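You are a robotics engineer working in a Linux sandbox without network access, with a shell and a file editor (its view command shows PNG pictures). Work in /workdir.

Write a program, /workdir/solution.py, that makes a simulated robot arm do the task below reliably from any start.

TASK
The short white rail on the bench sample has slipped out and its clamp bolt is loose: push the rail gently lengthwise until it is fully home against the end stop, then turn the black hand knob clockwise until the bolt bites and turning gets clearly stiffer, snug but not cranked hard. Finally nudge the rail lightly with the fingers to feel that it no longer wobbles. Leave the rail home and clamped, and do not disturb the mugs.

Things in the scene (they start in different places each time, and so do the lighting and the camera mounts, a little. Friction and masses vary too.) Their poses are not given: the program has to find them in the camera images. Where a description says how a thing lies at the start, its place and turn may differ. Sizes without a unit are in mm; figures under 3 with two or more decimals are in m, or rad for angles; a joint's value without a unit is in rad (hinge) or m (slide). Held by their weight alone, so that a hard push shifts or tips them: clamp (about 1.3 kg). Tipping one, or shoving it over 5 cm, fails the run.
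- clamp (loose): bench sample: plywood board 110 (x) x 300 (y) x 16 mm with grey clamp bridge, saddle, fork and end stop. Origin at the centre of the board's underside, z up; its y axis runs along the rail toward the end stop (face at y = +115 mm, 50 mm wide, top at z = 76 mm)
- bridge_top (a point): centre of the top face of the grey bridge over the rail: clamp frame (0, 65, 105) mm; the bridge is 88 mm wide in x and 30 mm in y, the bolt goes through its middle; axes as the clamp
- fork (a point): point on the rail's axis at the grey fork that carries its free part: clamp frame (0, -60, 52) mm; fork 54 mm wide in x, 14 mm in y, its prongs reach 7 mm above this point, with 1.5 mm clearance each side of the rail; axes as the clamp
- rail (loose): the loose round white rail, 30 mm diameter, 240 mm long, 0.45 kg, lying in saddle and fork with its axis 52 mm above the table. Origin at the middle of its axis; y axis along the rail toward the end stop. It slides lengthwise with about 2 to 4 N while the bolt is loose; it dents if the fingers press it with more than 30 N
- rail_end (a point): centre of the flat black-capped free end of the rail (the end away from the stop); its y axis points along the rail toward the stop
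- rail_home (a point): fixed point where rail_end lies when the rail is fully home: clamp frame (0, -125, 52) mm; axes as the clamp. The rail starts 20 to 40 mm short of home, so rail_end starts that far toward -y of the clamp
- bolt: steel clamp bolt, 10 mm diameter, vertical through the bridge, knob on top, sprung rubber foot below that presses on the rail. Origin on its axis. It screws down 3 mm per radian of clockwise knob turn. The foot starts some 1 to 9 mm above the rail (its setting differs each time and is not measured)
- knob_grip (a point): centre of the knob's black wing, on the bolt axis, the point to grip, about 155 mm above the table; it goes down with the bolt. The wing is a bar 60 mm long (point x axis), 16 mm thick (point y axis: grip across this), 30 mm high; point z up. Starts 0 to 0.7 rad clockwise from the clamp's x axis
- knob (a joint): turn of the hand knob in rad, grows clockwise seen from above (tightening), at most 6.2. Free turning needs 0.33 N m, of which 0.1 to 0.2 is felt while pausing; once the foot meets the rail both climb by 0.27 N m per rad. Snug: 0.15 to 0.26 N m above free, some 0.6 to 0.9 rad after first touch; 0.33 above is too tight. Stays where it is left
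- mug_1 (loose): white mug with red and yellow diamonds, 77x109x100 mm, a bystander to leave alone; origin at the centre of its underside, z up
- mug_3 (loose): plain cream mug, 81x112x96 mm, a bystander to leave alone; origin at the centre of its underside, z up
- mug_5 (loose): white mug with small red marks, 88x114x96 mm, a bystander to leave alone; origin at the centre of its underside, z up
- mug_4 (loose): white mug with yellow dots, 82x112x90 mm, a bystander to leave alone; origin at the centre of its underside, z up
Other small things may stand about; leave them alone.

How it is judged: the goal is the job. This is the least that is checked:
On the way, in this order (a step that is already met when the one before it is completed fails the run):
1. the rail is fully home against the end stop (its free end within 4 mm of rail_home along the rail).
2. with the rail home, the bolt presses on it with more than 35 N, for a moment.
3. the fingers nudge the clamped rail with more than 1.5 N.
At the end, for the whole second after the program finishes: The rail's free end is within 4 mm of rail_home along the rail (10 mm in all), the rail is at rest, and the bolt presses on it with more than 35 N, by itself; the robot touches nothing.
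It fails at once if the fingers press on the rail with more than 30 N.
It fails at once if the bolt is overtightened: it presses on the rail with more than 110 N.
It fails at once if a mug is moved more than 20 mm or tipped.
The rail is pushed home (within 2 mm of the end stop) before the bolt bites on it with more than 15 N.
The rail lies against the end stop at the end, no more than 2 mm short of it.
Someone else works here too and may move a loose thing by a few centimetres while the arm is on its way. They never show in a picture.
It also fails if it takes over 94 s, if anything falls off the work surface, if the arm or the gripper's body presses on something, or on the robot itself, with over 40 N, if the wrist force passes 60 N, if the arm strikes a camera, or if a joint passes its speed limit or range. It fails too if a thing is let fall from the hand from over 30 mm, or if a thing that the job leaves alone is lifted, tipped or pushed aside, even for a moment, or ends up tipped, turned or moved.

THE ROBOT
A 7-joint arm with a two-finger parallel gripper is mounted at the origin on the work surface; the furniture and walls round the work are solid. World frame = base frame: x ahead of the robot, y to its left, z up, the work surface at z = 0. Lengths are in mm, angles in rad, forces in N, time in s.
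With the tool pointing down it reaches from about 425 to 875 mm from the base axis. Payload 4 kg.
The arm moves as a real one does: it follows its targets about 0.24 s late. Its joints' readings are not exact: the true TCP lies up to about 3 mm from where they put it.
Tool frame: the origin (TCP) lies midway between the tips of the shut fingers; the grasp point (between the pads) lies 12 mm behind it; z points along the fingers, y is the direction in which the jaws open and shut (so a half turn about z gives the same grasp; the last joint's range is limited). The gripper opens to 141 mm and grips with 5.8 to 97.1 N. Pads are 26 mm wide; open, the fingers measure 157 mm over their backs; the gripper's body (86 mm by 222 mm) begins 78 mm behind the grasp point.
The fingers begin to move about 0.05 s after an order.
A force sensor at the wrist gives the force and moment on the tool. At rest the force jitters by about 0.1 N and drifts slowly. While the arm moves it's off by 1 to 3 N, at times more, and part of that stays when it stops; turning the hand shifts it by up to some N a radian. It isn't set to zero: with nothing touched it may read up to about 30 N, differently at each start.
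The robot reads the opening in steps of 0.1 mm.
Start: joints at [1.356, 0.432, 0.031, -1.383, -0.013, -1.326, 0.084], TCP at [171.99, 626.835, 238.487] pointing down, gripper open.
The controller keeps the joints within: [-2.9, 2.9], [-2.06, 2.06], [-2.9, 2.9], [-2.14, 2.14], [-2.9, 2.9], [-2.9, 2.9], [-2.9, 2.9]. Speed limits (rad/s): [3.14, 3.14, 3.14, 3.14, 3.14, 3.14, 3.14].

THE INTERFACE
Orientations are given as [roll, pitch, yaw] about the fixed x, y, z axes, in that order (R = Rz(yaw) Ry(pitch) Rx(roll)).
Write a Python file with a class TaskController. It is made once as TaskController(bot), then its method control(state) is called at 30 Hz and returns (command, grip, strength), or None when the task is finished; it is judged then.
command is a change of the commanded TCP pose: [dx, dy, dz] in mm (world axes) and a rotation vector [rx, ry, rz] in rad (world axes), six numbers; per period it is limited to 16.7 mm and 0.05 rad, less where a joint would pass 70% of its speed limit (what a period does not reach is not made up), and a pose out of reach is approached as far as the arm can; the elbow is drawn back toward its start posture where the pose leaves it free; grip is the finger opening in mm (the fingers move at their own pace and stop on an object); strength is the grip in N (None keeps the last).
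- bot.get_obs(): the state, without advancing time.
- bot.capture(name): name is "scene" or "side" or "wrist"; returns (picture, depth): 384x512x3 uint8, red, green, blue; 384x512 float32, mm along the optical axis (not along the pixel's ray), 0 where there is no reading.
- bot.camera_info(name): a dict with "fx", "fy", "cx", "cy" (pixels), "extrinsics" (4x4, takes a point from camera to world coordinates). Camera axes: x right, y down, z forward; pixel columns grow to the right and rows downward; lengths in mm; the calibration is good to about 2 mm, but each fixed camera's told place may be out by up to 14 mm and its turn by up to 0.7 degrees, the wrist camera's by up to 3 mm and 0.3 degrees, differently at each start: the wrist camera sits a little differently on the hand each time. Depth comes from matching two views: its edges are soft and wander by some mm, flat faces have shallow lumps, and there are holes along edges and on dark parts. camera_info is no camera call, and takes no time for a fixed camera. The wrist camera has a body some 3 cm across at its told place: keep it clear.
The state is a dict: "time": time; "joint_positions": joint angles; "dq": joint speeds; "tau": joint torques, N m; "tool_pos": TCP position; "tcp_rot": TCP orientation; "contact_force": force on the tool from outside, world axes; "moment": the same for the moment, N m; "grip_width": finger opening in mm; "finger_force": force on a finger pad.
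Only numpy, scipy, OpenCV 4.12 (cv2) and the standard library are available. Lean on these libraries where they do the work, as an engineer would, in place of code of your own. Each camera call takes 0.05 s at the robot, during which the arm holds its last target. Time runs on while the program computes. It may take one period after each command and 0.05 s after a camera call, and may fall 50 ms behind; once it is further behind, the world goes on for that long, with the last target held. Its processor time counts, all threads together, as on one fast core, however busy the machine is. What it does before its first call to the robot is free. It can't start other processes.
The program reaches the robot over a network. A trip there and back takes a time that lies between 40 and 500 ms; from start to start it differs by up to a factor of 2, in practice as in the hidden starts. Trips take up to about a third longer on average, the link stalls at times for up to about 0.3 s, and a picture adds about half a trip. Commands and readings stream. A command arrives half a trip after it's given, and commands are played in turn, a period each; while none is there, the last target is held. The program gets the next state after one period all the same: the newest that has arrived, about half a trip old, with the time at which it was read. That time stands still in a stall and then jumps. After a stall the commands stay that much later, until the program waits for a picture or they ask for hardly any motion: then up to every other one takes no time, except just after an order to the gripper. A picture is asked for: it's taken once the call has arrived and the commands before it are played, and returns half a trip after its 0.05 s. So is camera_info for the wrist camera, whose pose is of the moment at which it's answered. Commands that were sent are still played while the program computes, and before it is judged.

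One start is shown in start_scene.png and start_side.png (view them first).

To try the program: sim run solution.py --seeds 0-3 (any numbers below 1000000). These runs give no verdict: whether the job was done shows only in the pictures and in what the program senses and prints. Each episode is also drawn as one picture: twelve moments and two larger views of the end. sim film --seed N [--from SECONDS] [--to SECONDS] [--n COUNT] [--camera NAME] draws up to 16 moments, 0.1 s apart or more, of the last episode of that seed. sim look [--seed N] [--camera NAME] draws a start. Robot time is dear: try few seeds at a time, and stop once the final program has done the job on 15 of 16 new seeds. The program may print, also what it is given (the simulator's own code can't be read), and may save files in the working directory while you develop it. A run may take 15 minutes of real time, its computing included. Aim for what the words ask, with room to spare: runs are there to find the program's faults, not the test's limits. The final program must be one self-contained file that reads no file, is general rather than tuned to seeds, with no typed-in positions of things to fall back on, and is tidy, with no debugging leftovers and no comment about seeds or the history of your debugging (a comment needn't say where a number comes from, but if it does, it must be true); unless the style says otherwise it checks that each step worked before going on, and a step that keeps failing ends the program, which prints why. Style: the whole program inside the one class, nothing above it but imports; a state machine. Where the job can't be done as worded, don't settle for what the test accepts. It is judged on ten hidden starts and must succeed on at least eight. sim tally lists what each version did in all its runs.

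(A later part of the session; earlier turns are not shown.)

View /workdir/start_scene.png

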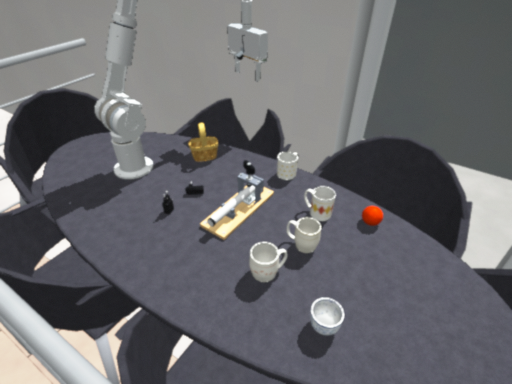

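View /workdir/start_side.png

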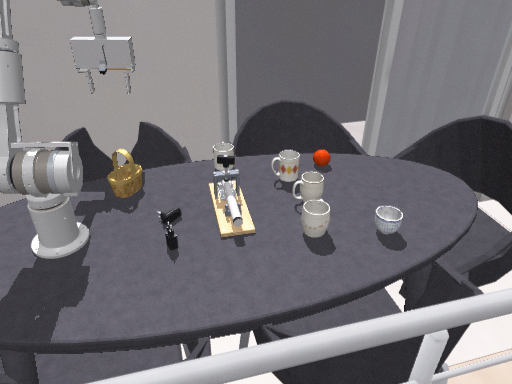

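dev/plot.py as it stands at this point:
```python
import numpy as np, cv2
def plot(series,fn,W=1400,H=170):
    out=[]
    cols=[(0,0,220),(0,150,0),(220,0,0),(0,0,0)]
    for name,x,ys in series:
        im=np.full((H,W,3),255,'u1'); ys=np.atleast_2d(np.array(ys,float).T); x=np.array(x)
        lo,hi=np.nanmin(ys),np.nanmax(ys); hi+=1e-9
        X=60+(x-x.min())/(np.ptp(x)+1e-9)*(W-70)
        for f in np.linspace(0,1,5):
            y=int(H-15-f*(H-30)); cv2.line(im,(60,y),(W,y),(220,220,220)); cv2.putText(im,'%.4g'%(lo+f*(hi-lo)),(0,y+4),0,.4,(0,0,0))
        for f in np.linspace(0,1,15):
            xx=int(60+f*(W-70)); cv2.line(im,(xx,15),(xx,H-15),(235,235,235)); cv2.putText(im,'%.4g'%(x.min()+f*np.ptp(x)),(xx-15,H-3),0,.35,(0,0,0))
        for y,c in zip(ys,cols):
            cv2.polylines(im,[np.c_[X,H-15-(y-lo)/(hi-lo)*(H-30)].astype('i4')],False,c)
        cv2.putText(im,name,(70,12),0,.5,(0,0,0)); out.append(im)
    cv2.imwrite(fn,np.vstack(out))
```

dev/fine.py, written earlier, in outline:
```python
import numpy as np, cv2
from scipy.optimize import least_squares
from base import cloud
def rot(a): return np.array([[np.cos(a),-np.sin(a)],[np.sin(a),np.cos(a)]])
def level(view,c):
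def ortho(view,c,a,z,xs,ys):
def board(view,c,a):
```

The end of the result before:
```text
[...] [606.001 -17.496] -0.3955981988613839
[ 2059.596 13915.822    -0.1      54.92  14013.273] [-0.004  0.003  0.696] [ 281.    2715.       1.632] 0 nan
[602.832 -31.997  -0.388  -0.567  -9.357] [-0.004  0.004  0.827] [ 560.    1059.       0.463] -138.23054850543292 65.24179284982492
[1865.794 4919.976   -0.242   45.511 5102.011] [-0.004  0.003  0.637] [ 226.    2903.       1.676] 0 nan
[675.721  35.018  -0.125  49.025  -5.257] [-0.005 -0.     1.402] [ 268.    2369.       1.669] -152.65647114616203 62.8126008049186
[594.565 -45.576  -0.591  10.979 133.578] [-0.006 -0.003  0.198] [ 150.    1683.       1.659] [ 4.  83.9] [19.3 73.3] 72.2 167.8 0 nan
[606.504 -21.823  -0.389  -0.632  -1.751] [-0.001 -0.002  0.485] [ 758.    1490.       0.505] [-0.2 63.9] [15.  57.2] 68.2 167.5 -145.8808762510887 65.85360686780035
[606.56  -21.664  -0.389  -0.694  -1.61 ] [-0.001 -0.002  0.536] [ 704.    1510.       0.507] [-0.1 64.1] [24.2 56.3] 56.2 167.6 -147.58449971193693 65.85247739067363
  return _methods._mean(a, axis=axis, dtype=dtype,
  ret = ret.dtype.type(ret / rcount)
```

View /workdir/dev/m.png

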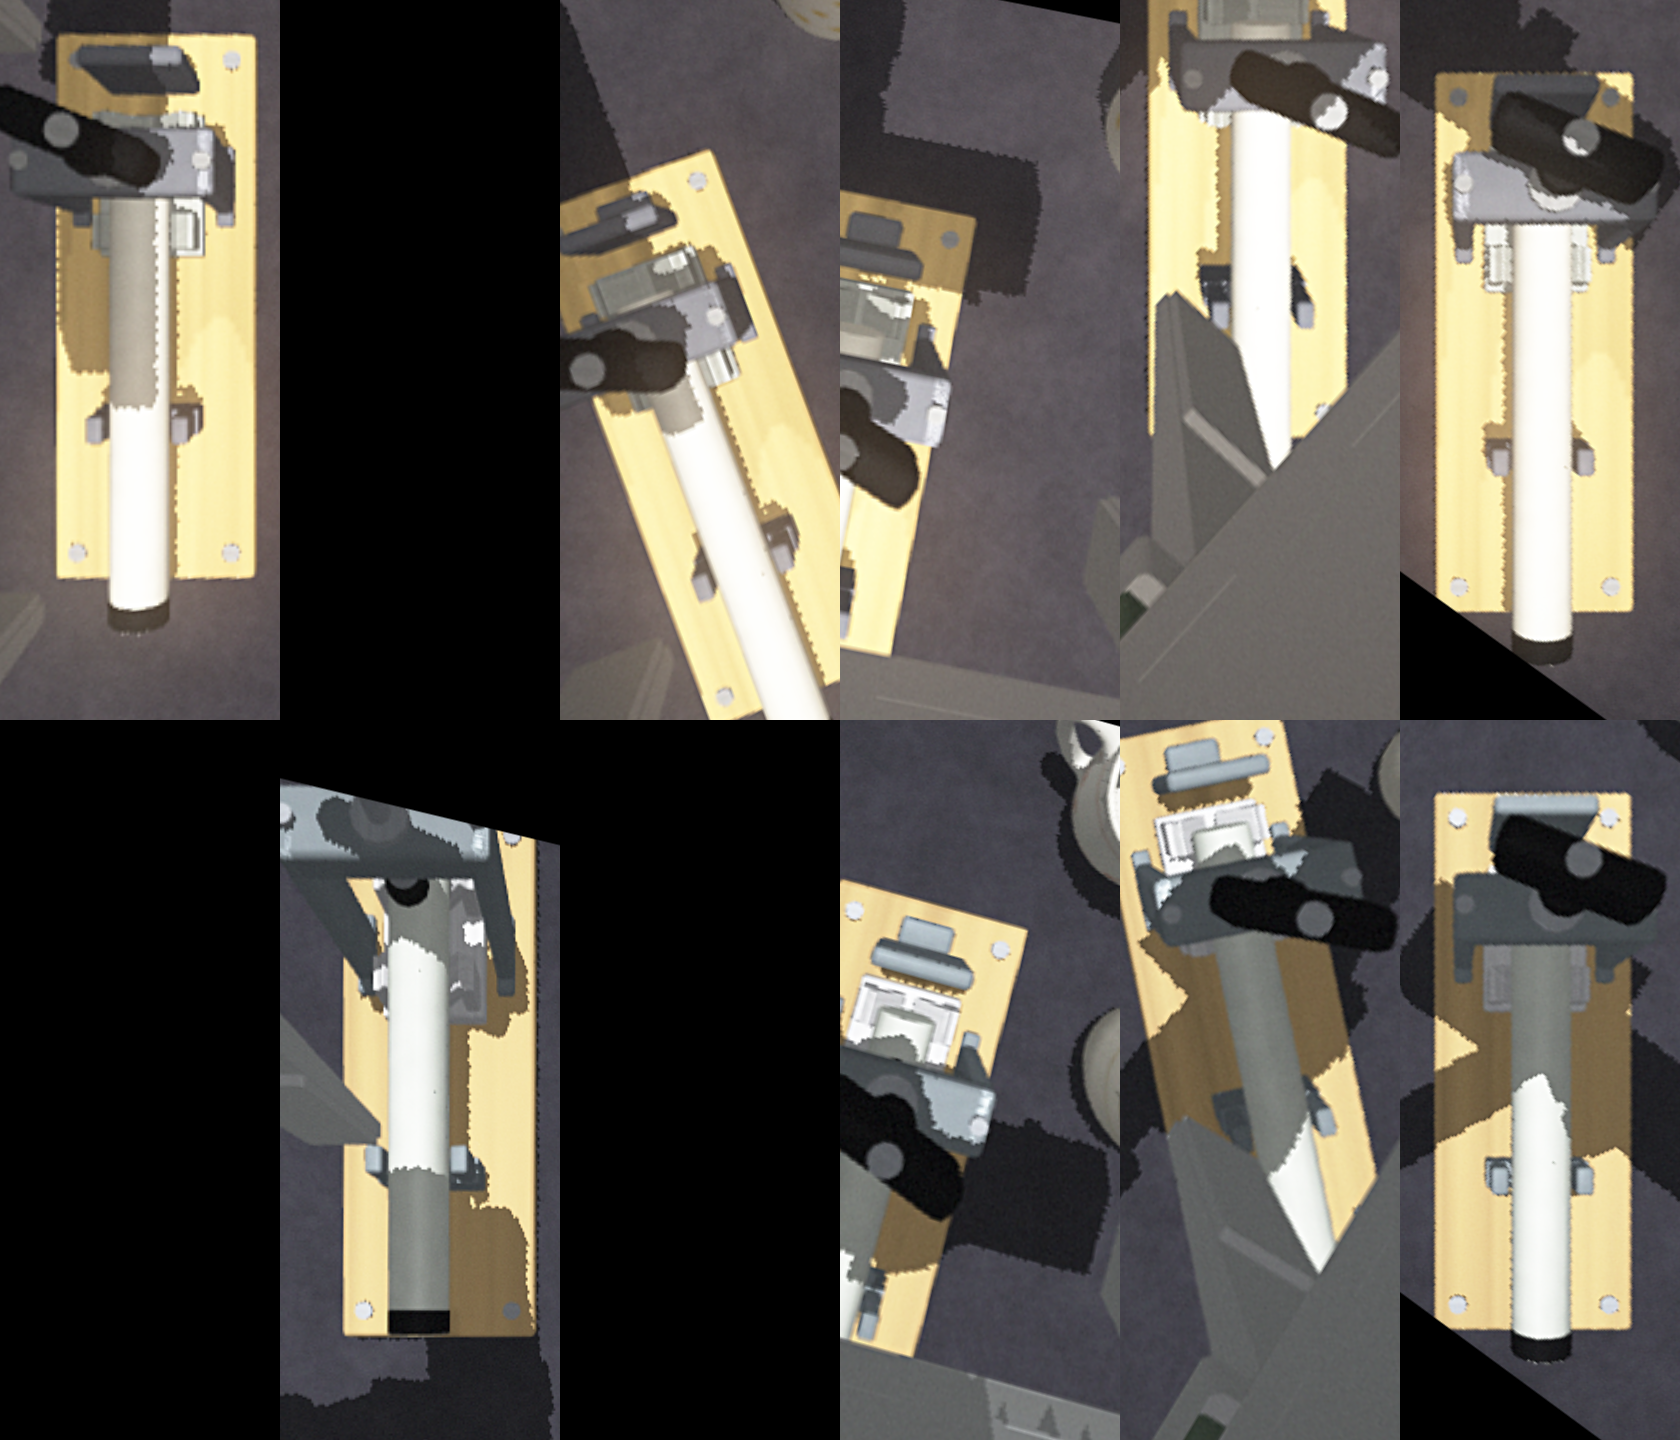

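```bash
cd /workdir; cat > solution.py <<'E'
import cv2
import numpy as np
from scipy.optimize import least_squares
from scipy.spatial.transform import Rotation


class TaskController:
    """Push the rail home, tighten the knob until snug, then feel that the rail is held.

    A state machine: each state is a generator that yields one command per period and
    returns the name of the next state. Lengths are in mm, "clamp frame" is the board's.
    """

    class Failed(Exception):
        """A step did not work; the argument says why."""

    RATE = 30.0
    TRIES = 3

    # The bench sample, in the clamp frame.
    BOARD_HALF = np.array([55.0, 150.0])
    BOARD_TOP = 16.0
    RAIL_Z = 52.0
    RAIL_RADIUS = 15.0
    HOME_Y = -125.0
    BOLT_Y = 65.0
    NUDGE_Y = -100.0
    PITCH = 3.0             # mm of bolt travel per rad
    FREE_TORQUE = 0.33      # N m
    TORQUE_SLOPE = 0.27     # N m per rad once the foot is on the rail
    SNUG_TURN = 0.75        # rad after first touch

    # The hand.
    FINGER = 8.0            # thickness of a fingertip
    WRIST_LIMIT = 2.75      # working range of the last joint
    CLEAR_Z = 205.0         # fingertips pass over the knob and the mugs

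    def __init__(self, bot):
        self.bot = bot
        self.states = {
            "find": self.find, "survey": self.survey, "push": self.push,
            "check_home": self.check_home, "aim": self.aim, "tighten": self.tighten,
            "nudge": self.nudge, "final_check": self.final_check, "give_up": self.give_up,
        }
        self.state = "find"
        self.steps = None
        self.failures = {}
        self.obs = None
        self.pos = self.yaw = None          # commanded pose
        self.opening, self.strength = 141.0, 20.0
        self.centre = self.heading = None   # pose of the clamp
        self.table_z = 0.0
        self.cam_shift = np.zeros(2)        # error of the wrist camera's place, in hand axes

    def control(self, state):
        self.obs = state
        if self.pos is None:
            self.pos = np.array(state["tool_pos"], float)
            self.yaw = float(state["tcp_rot"][2])
        while self.state != "done":
            if self.steps is None:
                self.steps = self.states[self.state]()
            try:
                return next(self.steps), self.opening, self.strength
            except StopIteration as end:
                self.state = end.value
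            except self.Failed as why:
                print(f"{self.state} failed: {why}")
                self.state = "give_up"
            self.steps = None
        return None

    # ------------------------------------------------------------------ states

    def find(self):
        clouds = [self.snapshot(name) for name in ("scene", "side")]
        self.centre, self.heading = self.rough_pose(clouds)
        print('rough', self.centre, self.heading)
        self.opening = 0.0
        yield from self.move([*self.pos[:2], 300.0])
        yield from self.move(self.world(-25, 0, 270), self.heading, speed=400)
        return "survey"

    def survey(self):
        yield from self.move(self.world(-25, 0, 230), self.heading)
        view = yield from self.look()
        self.end_y = self.rail_end(view)
        print('end', self.end_y)
        return "push"

    def push(self):
        yield from self.move(self.world(-10, self.end_y - 25, 130), self.heading)
        view = yield from self.look()
        self.end_y = self.rail_end(view)
        print('end', self.end_y)
        yield from self.move(self.world(0, self.end_y - 22, 100), self.heading)
        yield from self.move(self.world(0, self.end_y - 22, 47), self.heading, speed=80)
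        yield from self.settle()
        zero = yield from self.mean_force(0.4)
        along = self.world(0, 1, 0) - self.world(0, 0, 0)
        hist = []
        while True:
            y = self.local(self.pos)[1] + self.FINGER
            hist.append((zero - self.obs["contact_force"]) @ along)
            if np.mean(hist[-3:]) > 7 or y > self.HOME_Y + 6:
                break
            yield self.step(along * (8 if y < self.HOME_Y - 7 else 2.5) / self.RATE)
        yield from self.hold(0.7)
        yield from self.move(self.pos - 8 * along, speed=40)
        return "check_home"

    def check_home(self):
        yield from self.move(self.world(-25, self.HOME_Y - 14, 130))
        view = yield from self.look()
        print('end', self.rail_end(view))
        return "aim"

    def aim(self):
        yield from self.move([*self.pos[:2], self.CLEAR_Z])
        yield from self.move(self.world(0, self.BOLT_Y, self.CLEAR_Z), self.heading)
        self.opening = 100
        yield from self.hold(0.8)
        view = yield from self.look()
        p1, wing, top = self.knob(view)
        y1 = self.yaw
        ccw = self.yaw + self.obs["joint_positions"][6] + self.WRIST_LIMIT
        grip_yaw = wing + np.pi * np.floor((ccw - wing) / np.pi)
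        y2 = grip_yaw if grip_yaw - y1 > 2 else ccw
        yield from self.move(self.pos, y2)
        view = yield from self.look()
        p2, wing2, top2 = self.knob(view)
        e = np.linalg.solve(self.rot(y1) - self.rot(y2), p1 - p2)
        axis = p1 - self.rot(y1) @ e
        print('knob', p1, p2, e, wing, wing2, top, top2, self.world(0, 65, 0))
        wing += self.wrap(2 * (wing2 - wing)) / 4
        grip_yaw = wing + np.pi * np.round((grip_yaw - wing) / np.pi)
        yield from self.move([*axis, self.CLEAR_Z], grip_yaw)
        yield from self.move([*axis, self.table_z + top - 24], speed=80)
        return "tighten"

    def tighten(self):
        turned, angles, torques = 0.0, [], []
        for stroke in range(2):
            yield from self.settle()
            self.opening, self.strength = 0.0, 60.0
            yield from self.hold(1.5)
            y0, ym0 = self.yaw, self.obs["joint_positions"][6]
            room = self.WRIST_LIMIT - ym0
            done = False
            while y0 - self.yaw < room:
                a = self.obs["joint_positions"][6] - ym0
                if a > 0.1:
                    angles.append(a + turned)
                    torques.append(self.obs["tau"][6])
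                if len(torques) > 30 and np.mean(torques[-5:]) > np.median(torques[:20]) + 0.17:
                    done = True
                    break
                d = 0.35 / self.RATE
                yield self.step([0, 0, -self.PITCH * d], -d)
            yield from self.hold(1.0)
            turned += y0 - self.yaw
            self.opening = 90.0
            yield from self.hold(1.2)
            if done:
                break
            yield from self.move(self.pos, self.yaw + np.pi)
        print('turned', turned)
        yield from self.move([*self.pos[:2], self.CLEAR_Z])
        return "nudge"

    def nudge(self):
        yaw = self.heading + np.pi / 2 * np.sign(self.yaw - self.heading)
        yield from self.move(self.world(0, self.NUDGE_Y, self.CLEAR_Z), yaw)
        yield from self.move(self.world(0, self.NUDGE_Y, 130))
        yield from self.look()
        self.opening = 44.0
        yield from self.move(self.world(0, self.NUDGE_Y, 100))
        yield from self.move(self.world(0, self.NUDGE_Y, 42), speed=80)
        across = self.world(1, 0, 0) - self.world(0, 0, 0)
        for side in (1, -1):
            yield from self.settle()
            zero = yield from self.mean_force(0.4)
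            hist = []
            start = self.pos.copy()
            for _ in range(150):
                hist.append((zero - self.obs["contact_force"]) @ across * side)
                if np.mean(hist[-3:]) > 2.5:
                    break
                yield self.step(side * across * 2.5 / self.RATE)
            yield from self.hold(0.7)
            yield from self.move(start, speed=30)
        self.opening = 100
        yield from self.move([*self.pos[:2], 130])
        return "final_check"

    def final_check(self):
        view = yield from self.look()
        print('end', self.rail_end(view))
        return "done"

    def give_up(self):
        yield from self.hold(0.1)
        return "done"

    # ------------------------------------------------------------------ motion

    def step(self, shift=(0.0, 0.0, 0.0), turn=0.0):
        """The command for one period; keeps track of the commanded pose."""
        self.pos = self.pos + shift
        self.yaw += turn
        return [*shift, 0.0, 0.0, turn]

    def hold(self, seconds):
        for _ in range(round(seconds * self.RATE)):
            yield self.step()

    def move(self, goal, yaw=None, speed=250.0, spin=1.3):
        """Straight move with a smooth start and stop; speed and spin are the peak values."""
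        shift = np.asarray(goal, float) - self.pos
        turn = 0.0 if yaw is None else yaw - self.yaw
        seconds = max(0.3, 1.5 * np.linalg.norm(shift) / speed, 1.5 * abs(turn) / spin)
        u = np.linspace(0, 1, int(np.ceil(seconds * self.RATE)) + 1)
        for share in np.diff(u * u * (3 - 2 * u)):
            yield self.step(shift * share, turn * share)

    def settle(self):
        """Wait until the arm has arrived and stands still."""
        trail = []
        for _ in range(round(3 * self.RATE)):
            yield self.step()
            now, pos, yaw = self.obs["time"], self.obs["tool_pos"], self.obs["tcp_rot"][2]
            trail.append((now, np.r_[pos, 300 * self.wrap(yaw - self.yaw)]))
            earlier = [pose for then, pose in trail if then <= now - 0.15]
            pose = trail[-1][1]
            if (earlier and np.linalg.norm(pose - earlier[-1]) < 0.3
                    and np.linalg.norm(pose - np.r_[self.pos, 0]) < 4):
                return
        raise self.Failed("the arm did not reach its target")

    def mean_force(self, seconds):
        forces = []
        for _ in range(round(seconds * self.RATE)):
            yield self.step()
            forces.append(self.obs["contact_force"])
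        return np.mean(forces, axis=0)

    # ------------------------------------------------------------------ geometry

    @staticmethod
    def rot(angle):
        return np.array([[np.cos(angle), -np.sin(angle)], [np.sin(angle), np.cos(angle)]])

    @staticmethod
    def wrap(angle):
        return (angle + np.pi) % (2 * np.pi) - np.pi

    def world(self, x, y, z):
        """A point of the clamp frame, in world coordinates."""
        return np.r_[self.centre + self.rot(self.heading) @ [x, y], z + self.table_z]

    def local(self, points):
        """World points, as (x, y) of the clamp frame."""
        return (np.asarray(points)[..., :2] - self.centre) @ self.rot(self.heading)

    # ------------------------------------------------------------------ vision

    def snapshot(self, name):
        """A picture as world points (NaN without depth), a plywood mask and the camera's place."""
        picture, depth = self.bot.capture(name)
        info = self.bot.camera_info(name)
        pose = np.asarray(info["extrinsics"])
        rows, cols = np.indices(depth.shape)
        rays = np.dstack([(cols - info["cx"]) / info["fx"], (rows - info["cy"]) / info["fy"],
                          np.ones(depth.shape)])
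        points = rays * np.where(depth > 0, depth, np.nan)[..., None] @ pose[:3, :3].T + pose[:3, 3]
        wood = cv2.inRange(cv2.cvtColor(picture, cv2.COLOR_RGB2HSV), (10, 45, 45), (36, 255, 255))
        return {"points": points, "wood": wood, "eye": pose[:3, 3]}

    def rough_pose(self, views):
        """Centre and heading of the plywood patch that has the board's size."""
        points = np.vstack([view["points"].reshape(-1, 3) for view in views])
        wood = np.concatenate([view["wood"].ravel() > 0 for view in views])
        reach, cell = 1100.0, 5.0
        near = np.hypot(points[:, 0], points[:, 1]) < reach
        flat = points[near & wood & (abs(points[:, 2] - self.BOARD_TOP) < 25), :2]
        cols, rows = ((flat + reach) / cell).astype(int).T
        grid = np.zeros((int(2 * reach / cell) + 1,) * 2, np.uint8)
        grid[rows, cols] = 1
        count, labels = cv2.connectedComponents(
            cv2.morphologyEx(grid, cv2.MORPH_CLOSE, np.ones((7, 7), np.uint8)))
        found = []
        for label in range(1, count):
            patch = flat[labels[rows, cols] == label]
            if len(patch) < 100:
                continue
            centre, size, degrees = cv2.minAreaRect(patch.astype(np.float32))
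            heading = np.radians(degrees) + (np.pi / 2 if size[0] > size[1] else 0)
            found.append((np.abs(np.sort(size) - 2 * self.BOARD_HALF).sum(), centre, heading))
        if not found or min(found)[0] > 130:
            raise self.Failed("no board in sight")
        _, centre, heading = min(found)
        x, y = ((points[:, :2] - centre) @ self.rot(heading)).T
        bridge = (abs(x) < 40) & (abs(y) < 130) & (points[:, 2] > 90) & (points[:, 2] < 180)
        if bridge.sum() < 20:
            raise self.Failed("no bridge on the board")
        return np.array(centre), self.wrap(heading + (np.pi if np.median(y[bridge]) < 0 else 0))

    def look(self):
        """Take a wrist picture at rest and update the clamp's pose from the board's outline."""
        yield from self.settle()
        view = self.snapshot("wrist")
        self.level(view)
        self.fit_board(view)
        return view

    def level(self, view):
        """Fit the table around the clamp and give the view its heights above the table."""
        points = view["points"]
        terms = np.dstack([points[..., :2] - self.centre, np.ones(points.shape[:2])])
        a, z = terms[::4, ::4].reshape(-1, 3), points[::4, ::4, 2].ravel()
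        around = np.hypot(a[:, 0], a[:, 1]) < 300
        plane = np.zeros(3)
        for band in (9, 3, 1.5):
            table = around & (abs(z - a @ plane) < band)
            if table.sum() < 200:
                raise self.Failed("no table in the wrist picture")
            plane = np.linalg.lstsq(a[table], z[table], rcond=None)[0]
        self.table_z = plane[2]
        view["height"] = points[..., 2] - terms @ plane

    def fit_board(self, view):
        """Fit the board's rectangle to the steps in height from table to plywood."""
        points, height, eye = view["points"], view["height"], view["eye"]
        half = self.BOARD_TOP / 2
        wood = cv2.dilate(view["wood"], np.ones((5, 5), np.uint8)) > 0
        edge = []
        for axis in (0, 1):
            other = np.roll(height, -1, axis)
            cross = (wood & ((height - half) * (other - half) < 0)
                     & (abs(height - half) < 12) & (abs(other - half) < 12))
            share = ((half - height[cross]) / (other - height)[cross])[:, None]
            edge.append(points[cross] * (1 - share) + np.roll(points, -1, axis)[cross] * share)
        edge = np.vstack(edge)
        edge = eye + (edge - eye) * ((self.table_z + self.BOARD_TOP - eye[2]) / (edge[:, 2:] - eye[2]))
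        edge = edge[(abs(self.local(edge)) < self.BOARD_HALF + 70).all(axis=1), :2]
        if len(edge) < 150:
            raise self.Failed("the board is not in the wrist picture")

        def outside(pose):
            return abs((edge - pose[:2]) @ self.rot(pose[2])) - self.BOARD_HALF

        pose = np.r_[self.centre, self.heading]
        for scale in (20, 4, 1):
            pose = least_squares(lambda p: outside(p).max(axis=1), pose, loss="cauchy",
                                 f_scale=scale, x_scale=[1, 1, 0.01], max_nfev=15).x
        gaps = outside(pose)
        on_edge = abs(gaps.max(axis=1)) < 2.5
        sides, ends = (on_edge & (gaps[:, 0] > gaps[:, 1])).sum(), (on_edge & (gaps[:, 1] > gaps[:, 0])).sum()
        print('board', np.round(pose, 3), len(edge), sides, ends, round(self.table_z, 1), round(self.obs['time'], 1))
        if sides < 100 or ends < 20 or on_edge.mean() < 0.6:
            raise self.Failed("the board's outline does not fit")
        self.centre, self.heading = pose[:2], pose[2]

    def rail_end(self, view):
        """Clamp-frame y of the rail's free end."""
        x, y = np.moveaxis(self.local(view["points"]), -1, 0)
        rail = (abs(x) < 8) & (y > -200) & (y < -70) & (abs(view["height"] - 58) < 14)
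        if rail.sum() < 100:
            raise self.Failed("the rail is not in sight")
        return np.partition(y[rail], 5)[5]

    def knob(self, view):
        """World place, direction and top height of the knob's wing."""
        offset = self.local(view["points"]) - [0, self.BOLT_Y]
        wing = (np.linalg.norm(offset, axis=-1) < 38) & (abs(view["height"] - 160) < 25)
        if wing.sum() < 150:
            raise self.Failed("the knob is not in sight")
        top = np.percentile(view["height"][wing], 70)
        face = view["points"][wing & (view["height"] > top - 4)][:, :2]
        centre, size, degrees = cv2.minAreaRect(face.astype(np.float32))
        print('wing', size)
        return np.array(centre), np.radians(degrees) + (np.pi / 2 if size[1] > size[0] else 0), top
E
cat > dev/wrap.py <<'E'


_Real = TaskController
class _Bot:
    def __init__(s, b): s.b=b; s.views=[]
    def capture(s,n):
        r=s.b.capture(n); s.views.append([n,*r]); return r
    def camera_info(s,n):
        r=s.b.camera_info(n); s.views[-1].append(r); return r
    def get_obs(s): return s.b.get_obs()
class TaskController(_Real):
    def __init__(s,bot):
        super().__init__(_Bot(bot)); s._log=[]
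    def control(s,st):
        r=super().control(st)
        s._log.append(dict(st,cp=s.pos.copy(),cyaw=s.yaw,state=s.state,centre=s.centre,heading=s.heading,nv=len(s.bot.views),op=s.opening))
        if r is None:
            import pickle,time
            name='/workdir/dev/log/%d.pkl'%(abs(st['contact_force'][0]*1e6)%1e6)
            pickle.dump((s._log,s.bot.views),open(name,'wb')); print(name)
        return r
E
mkdir -p dev/log; cat > dev/run.sh <<'E'
cd /workdir; cat solution.py dev/wrap.py > dev/logged.py; sim run dev/logged.py --seeds $1
E
sh dev/run.sh 0-1
```

```text
seed 0: ran (62.17 s, 0.76 s of it while the program computed)
  peaks (forces smoothed over 0.04 s; joint_speed as a share of its limit): {'wrist_N': 6.95, 'joint_speed': 0.4}
  printed:
    rough [606.15002441 -15.23007202] -0.4043241793310841
    board [ 6.03894e+02 -2.51600e+01 -3.87000e-01] 586 426 95 0.5 5.1
    end -146.04757874008135
    board [ 6.05952e+02 -2.35540e+01 -3.85000e-01] 559 460 99 0.8 8.0
    end -146.90835826109338
    board [ 6.07129e+02 -1.94940e+01 -3.84000e-01] 591 489 102 0.6 22.9
    end -125.30408895809835
    board [ 6.06637e+02 -2.10190e+01 -3.87000e-01] 610 442 92 0.5 26.1
    wing (14.286169052124023, 56.6474609375)
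    board [ 6.08464e+02 -2.08710e+01 -3.84000e-01] 624 448 121 1.1 32.0
    wing (14.359655380249023, 57.890403747558594)
    knob [632.72247314  39.87870407] [633.49749756  40.7413063 ] [-0.09206038 -0.58344199] 2.3742007881126432 2.3704013893434817 167.7418725096154 167.86343947265473 [632.79132414  39.40527769   1.07089759]
    turned 1.6216666666666733
    board [ 6.06068e+02 -1.69800e+01 -5.23000e-01] 559 488 71 0.1 46.7
    board [ 6.05163e+02 -1.69240e+01 -5.30000e-01] 593 490 103 0.1 60.3
    end -128.91738205326712
    /workdir/dev/log/66240.pkl
seed 1: ran (53.73 s, 0.18 s of it while the program computed)
  peaks (forces smoothed over 0.04 s; joint_speed as a share of its limit): {'wrist_N': 18.43, 'joint_speed': 0.41}
  printed:
    rough [454.17785645  77.40113831] 0.36240089718813806
    board [4.50981e+02 7.41130e+01 3.57000e-01] 617 413 134 -1.2 4.5
    end -155.0655225716387
    board [4.51622e+02 7.61900e+01 3.58000e-01] 544 467 69 -1.1 7.3
    end -155.61882204531707
    board [4.48119e+02 8.43590e+01 3.62000e-01] 614 500 110 -1.2 22.8
    end -125.17695145175725
    board [4.48043e+02 8.28190e+01 3.60000e-01] 666 444 164 -0.9 26.3
    wing (15.158048629760742, 58.13310241699219)
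    board [4.4987e+02 7.9418e+01 3.6000e-01] 618 439 174 -0.9 30.5
    wing (13.667393684387207, 56.747344970703125)
    knob [426.59494019 144.15844727] [426.43334961 141.18893433] [0.3370055  1.47684109] 3.1195262334296148 3.121601501709059 168.52800402197505 168.63390090787112 [426.98298063 140.25532842  -0.85596706]
    turned 4.211666666666679
    board [404.478  85.243  -0.509] 262 251 9 -0.9 51.9
    nudge failed: the board's outline does not fit
    /workdir/dev/log/852390.pkl
seed 0 drawn, picture: /workdir/pics/film_5_0.png
seed 1 drawn, picture: /workdir/pics/film_5_1.png
2 run
```

```bash
cd /workdir/dev; cat > v2.py <<'E'
import pickle,sys,numpy as np
from plot import plot
S=[]
state=sys.argv[1]
for f in sys.argv[2:]:
  L,V=pickle.load(open('log/%s.pkl'%f,'rb'))
  L=[l for l in L if l['state']==state]
  if state in('push','nudge'): L=[l for l in L if l['tool_pos'][2]<55]
  if not L: continue
  g=lambda k:np.array([l[k] for l in L]); t=g('time')
  a=L[0]['heading']; R=np.array([[np.cos(a),-np.sin(a),0],[np.sin(a),np.cos(a),0],[0,0,1]]); c=np.r_[L[0]['centre'],0]
  F=g('contact_force')@R; F-=F[15:25].mean(0)
  S+=[('F '+f,t,F)]
  if state=='tighten':
    S+=[('tau7,Mz',t,np.c_[g('tau')[:,6],g('moment')[:,2]-g('moment')[10,2]]),('q7',t,g('joint_positions')[:,6]),('err',t,(g('tool_pos')-g('cp'))@R),('grip',t,np.c_[np.minimum(g('grip_width'),25),g('finger_force')/3])]
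  else:
    k=1 if state=='push' else 0
    S+=[('pos',t,np.c_[((g('tool_pos')-c)@R)[:,k],((g('cp')-c)@R)[:,k]]),('err',t,np.clip((g('tool_pos')-g('cp'))@R,-4,4)),('ff',t,g('finger_force'))]
plot(S,'m2.png',H=min(200,1500//len(S)))
E
python3 v2.py push 66240 852390; cp m2.png m.png; python3 v2.py nudge 66240; cp m2.png m3.png;  python3 v2.py tighten 66240 852390
```

View /workdir/dev/m.png

View /workdir/dev/m2.png

View /workdir/dev/m3.png

View /workdir/pics/film_5_1.png

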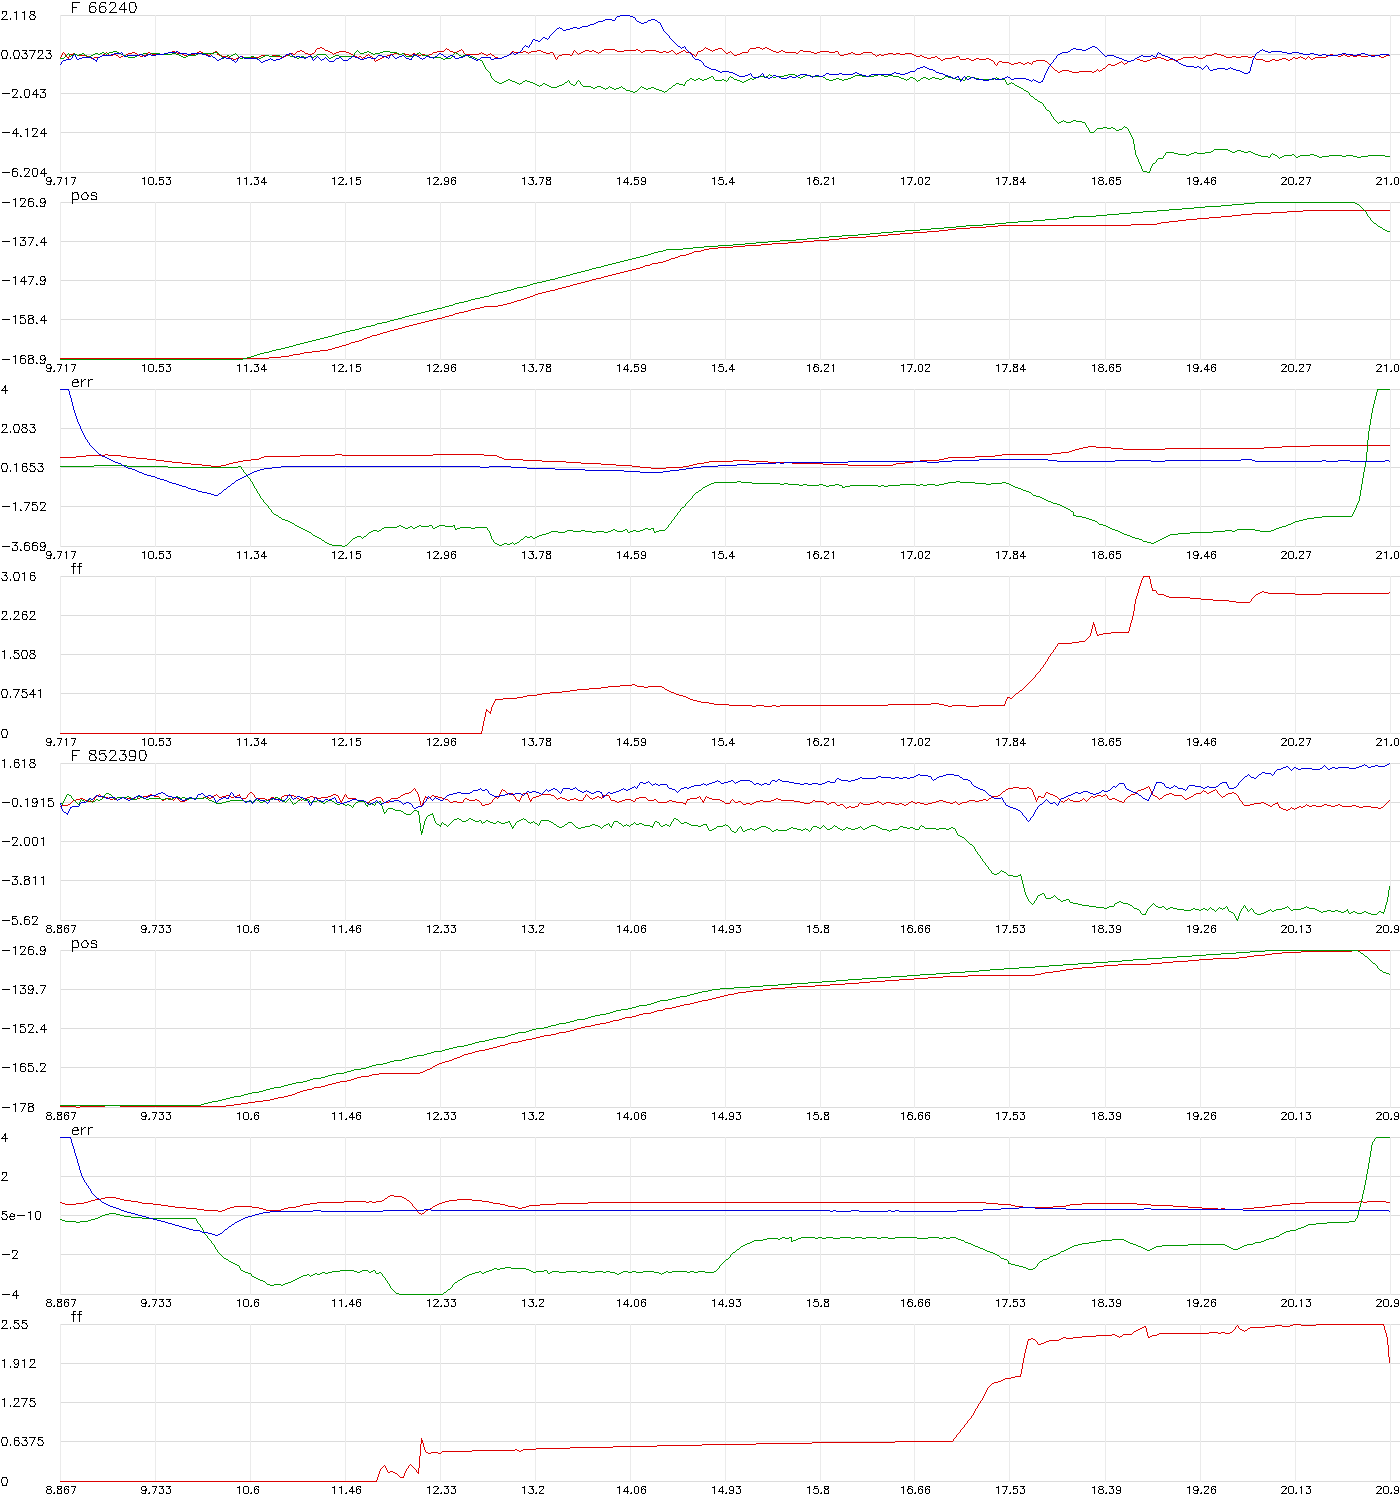

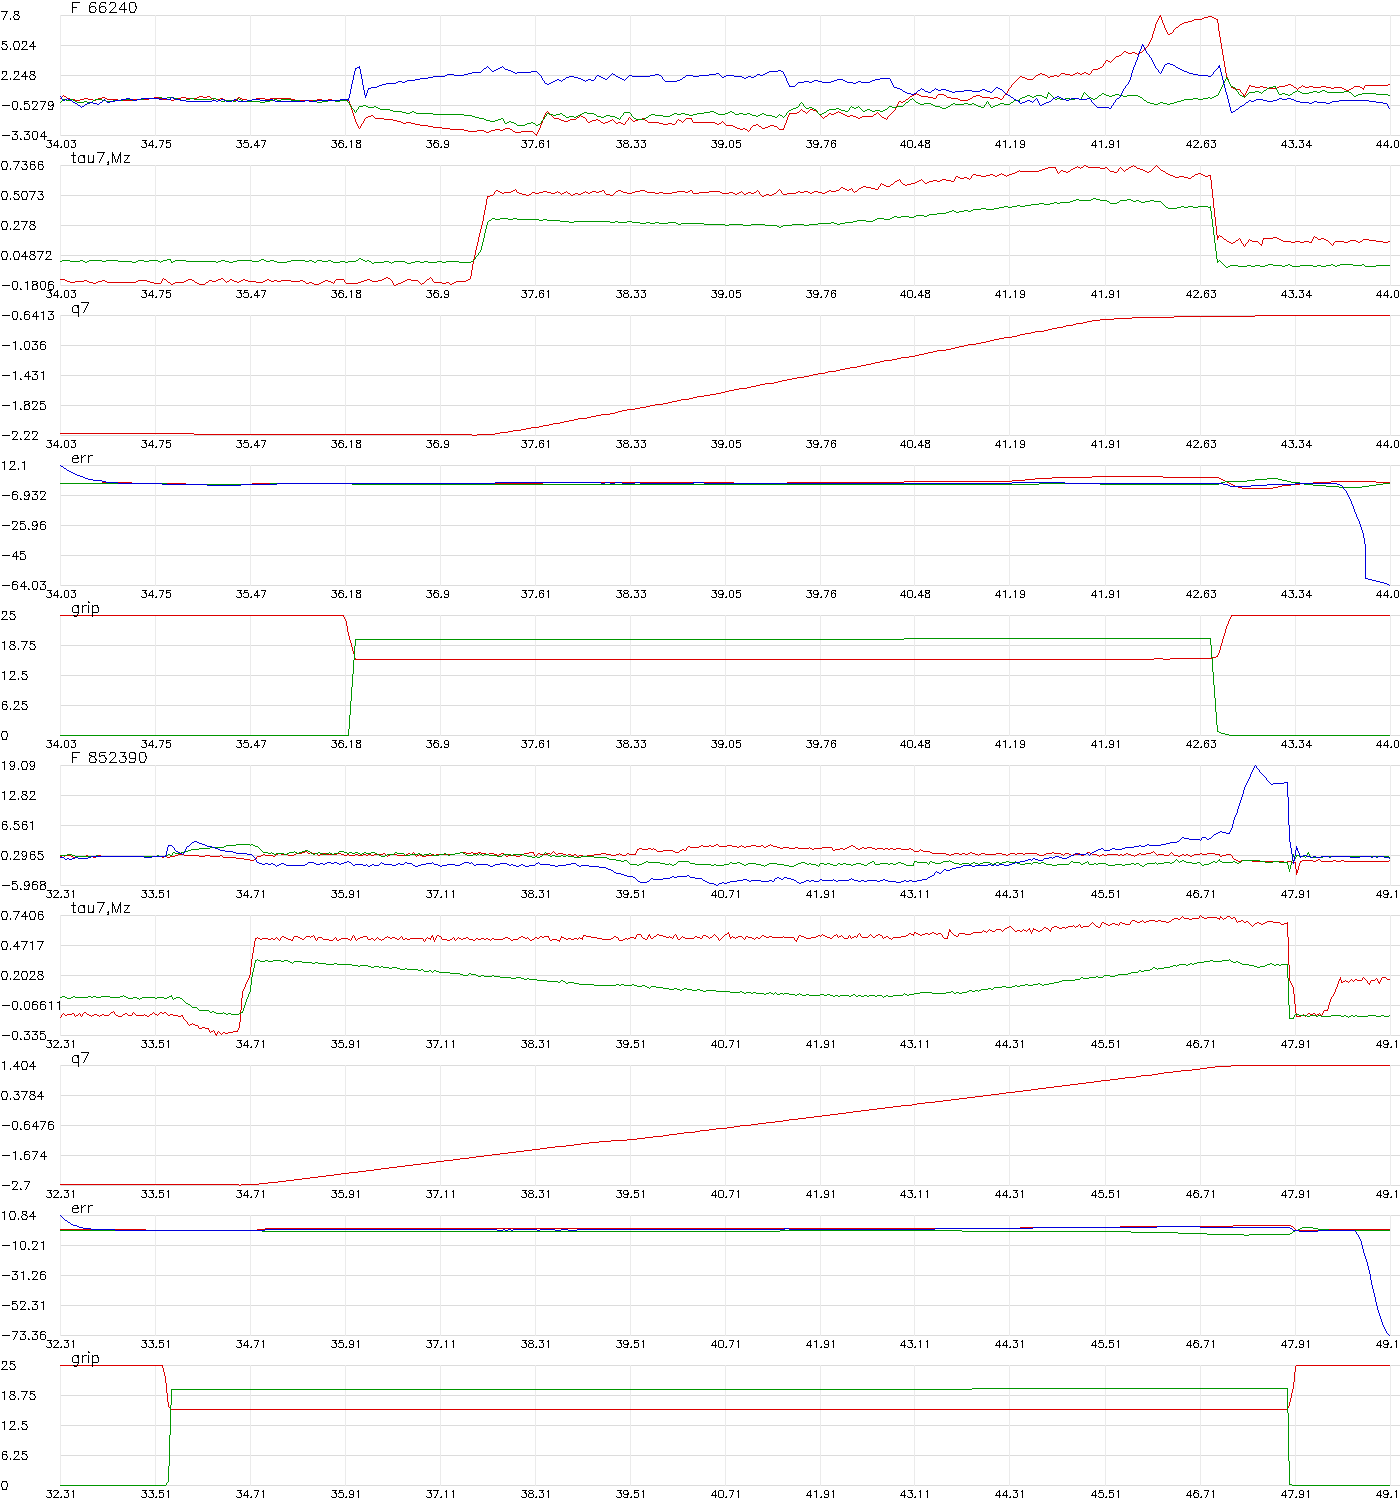

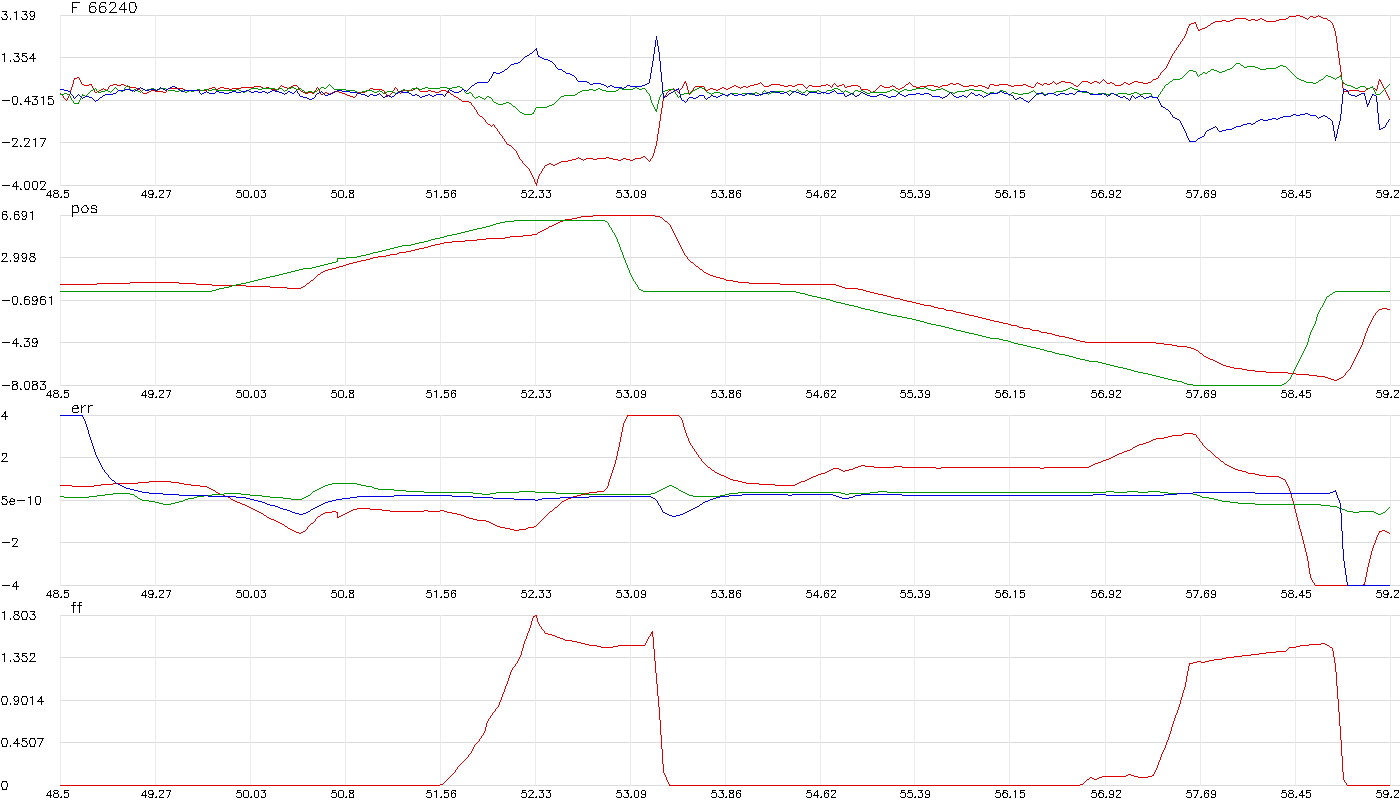

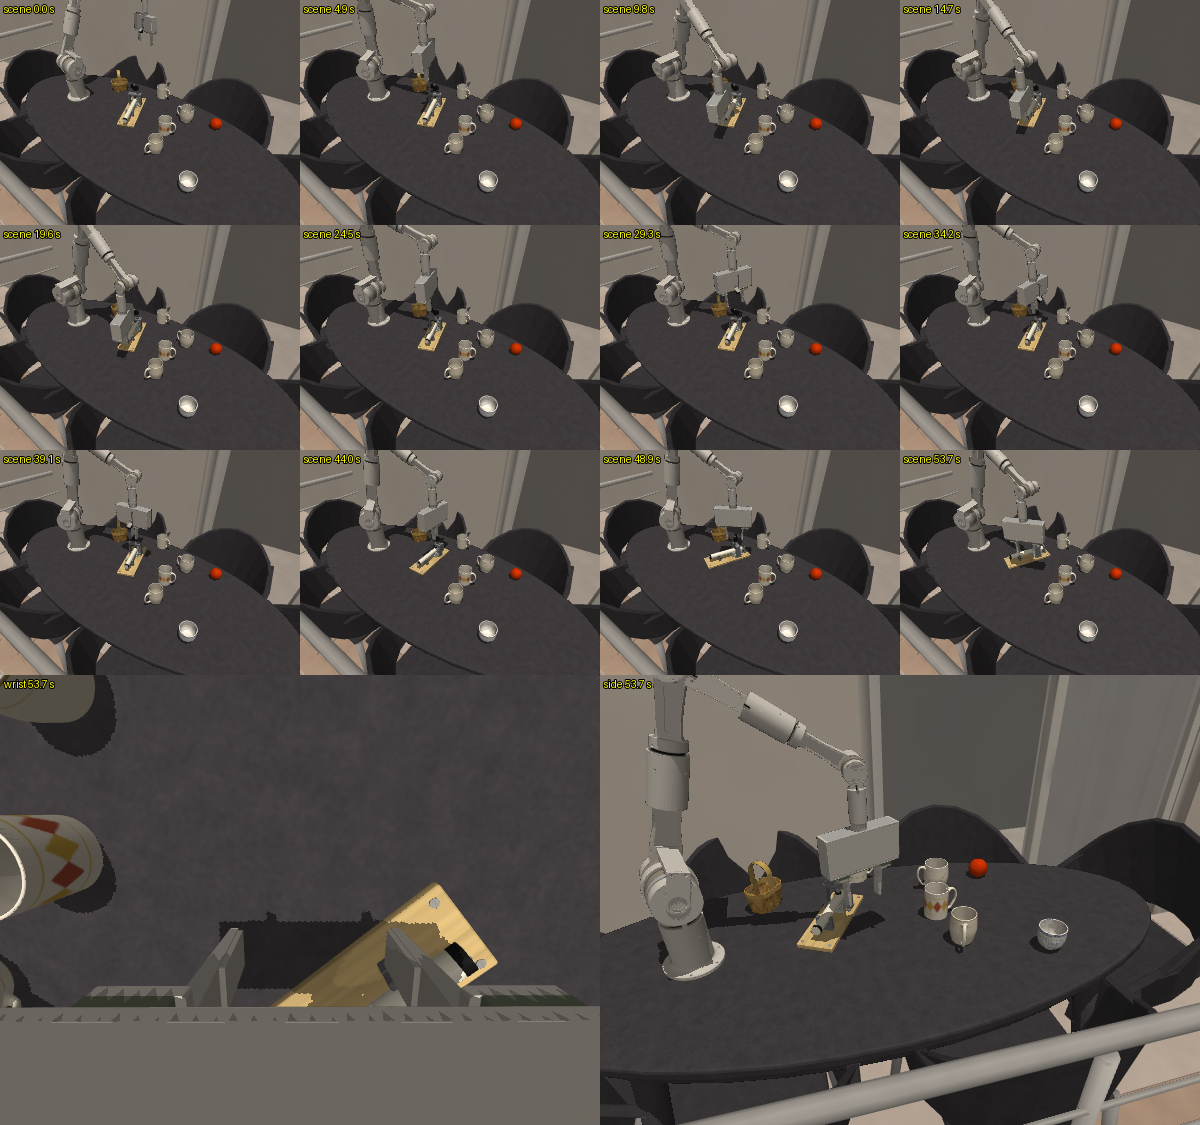

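```bash
cd /workdir/dev; cat > v3.py <<'E'
import pickle,sys,numpy as np,cv2
sys.path.insert(0,'..')
from fine import ortho
O=[]
for f in sys.argv[1:]:
  L,V=pickle.load(open('log/%s.pkl'%f,'rb'))
  seen=set()
  for l in L:
    if l['nv'] in seen or l['nv']<3: continue
    seen.add(l['nv']); v=V[l['nv']-1][1:]
    if l['state'] in('aim',) and l['tool_pos'][2]>190: continue
    o=ortho(v,l['centre'],l['heading'],60,np.arange(-30,30,.25),np.arange(-170,-100,.25))[::-1,:,::-1].copy()
    cv2.line(o,(0,100),(40,100),(0,0,255)); cv2.putText(o,l['state'],(0,15),0,.5,(0,0,255))
    o2=ortho(v,l['centre'],l['heading'],60,np.arange(-30,30,.25),np.arange(80,150,.25))[::-1,:,::-1].copy()
    O.append(np.vstack([o2,o]))
while len(O)%6:O.append(O[0]*0)
cv2.imwrite('m.png',np.vstack([np.hstack(O[i:i+6]) for i in range(0,len(O),6)]))
E
python3 v3.py 66240 852390
```

View /workdir/dev/m.png

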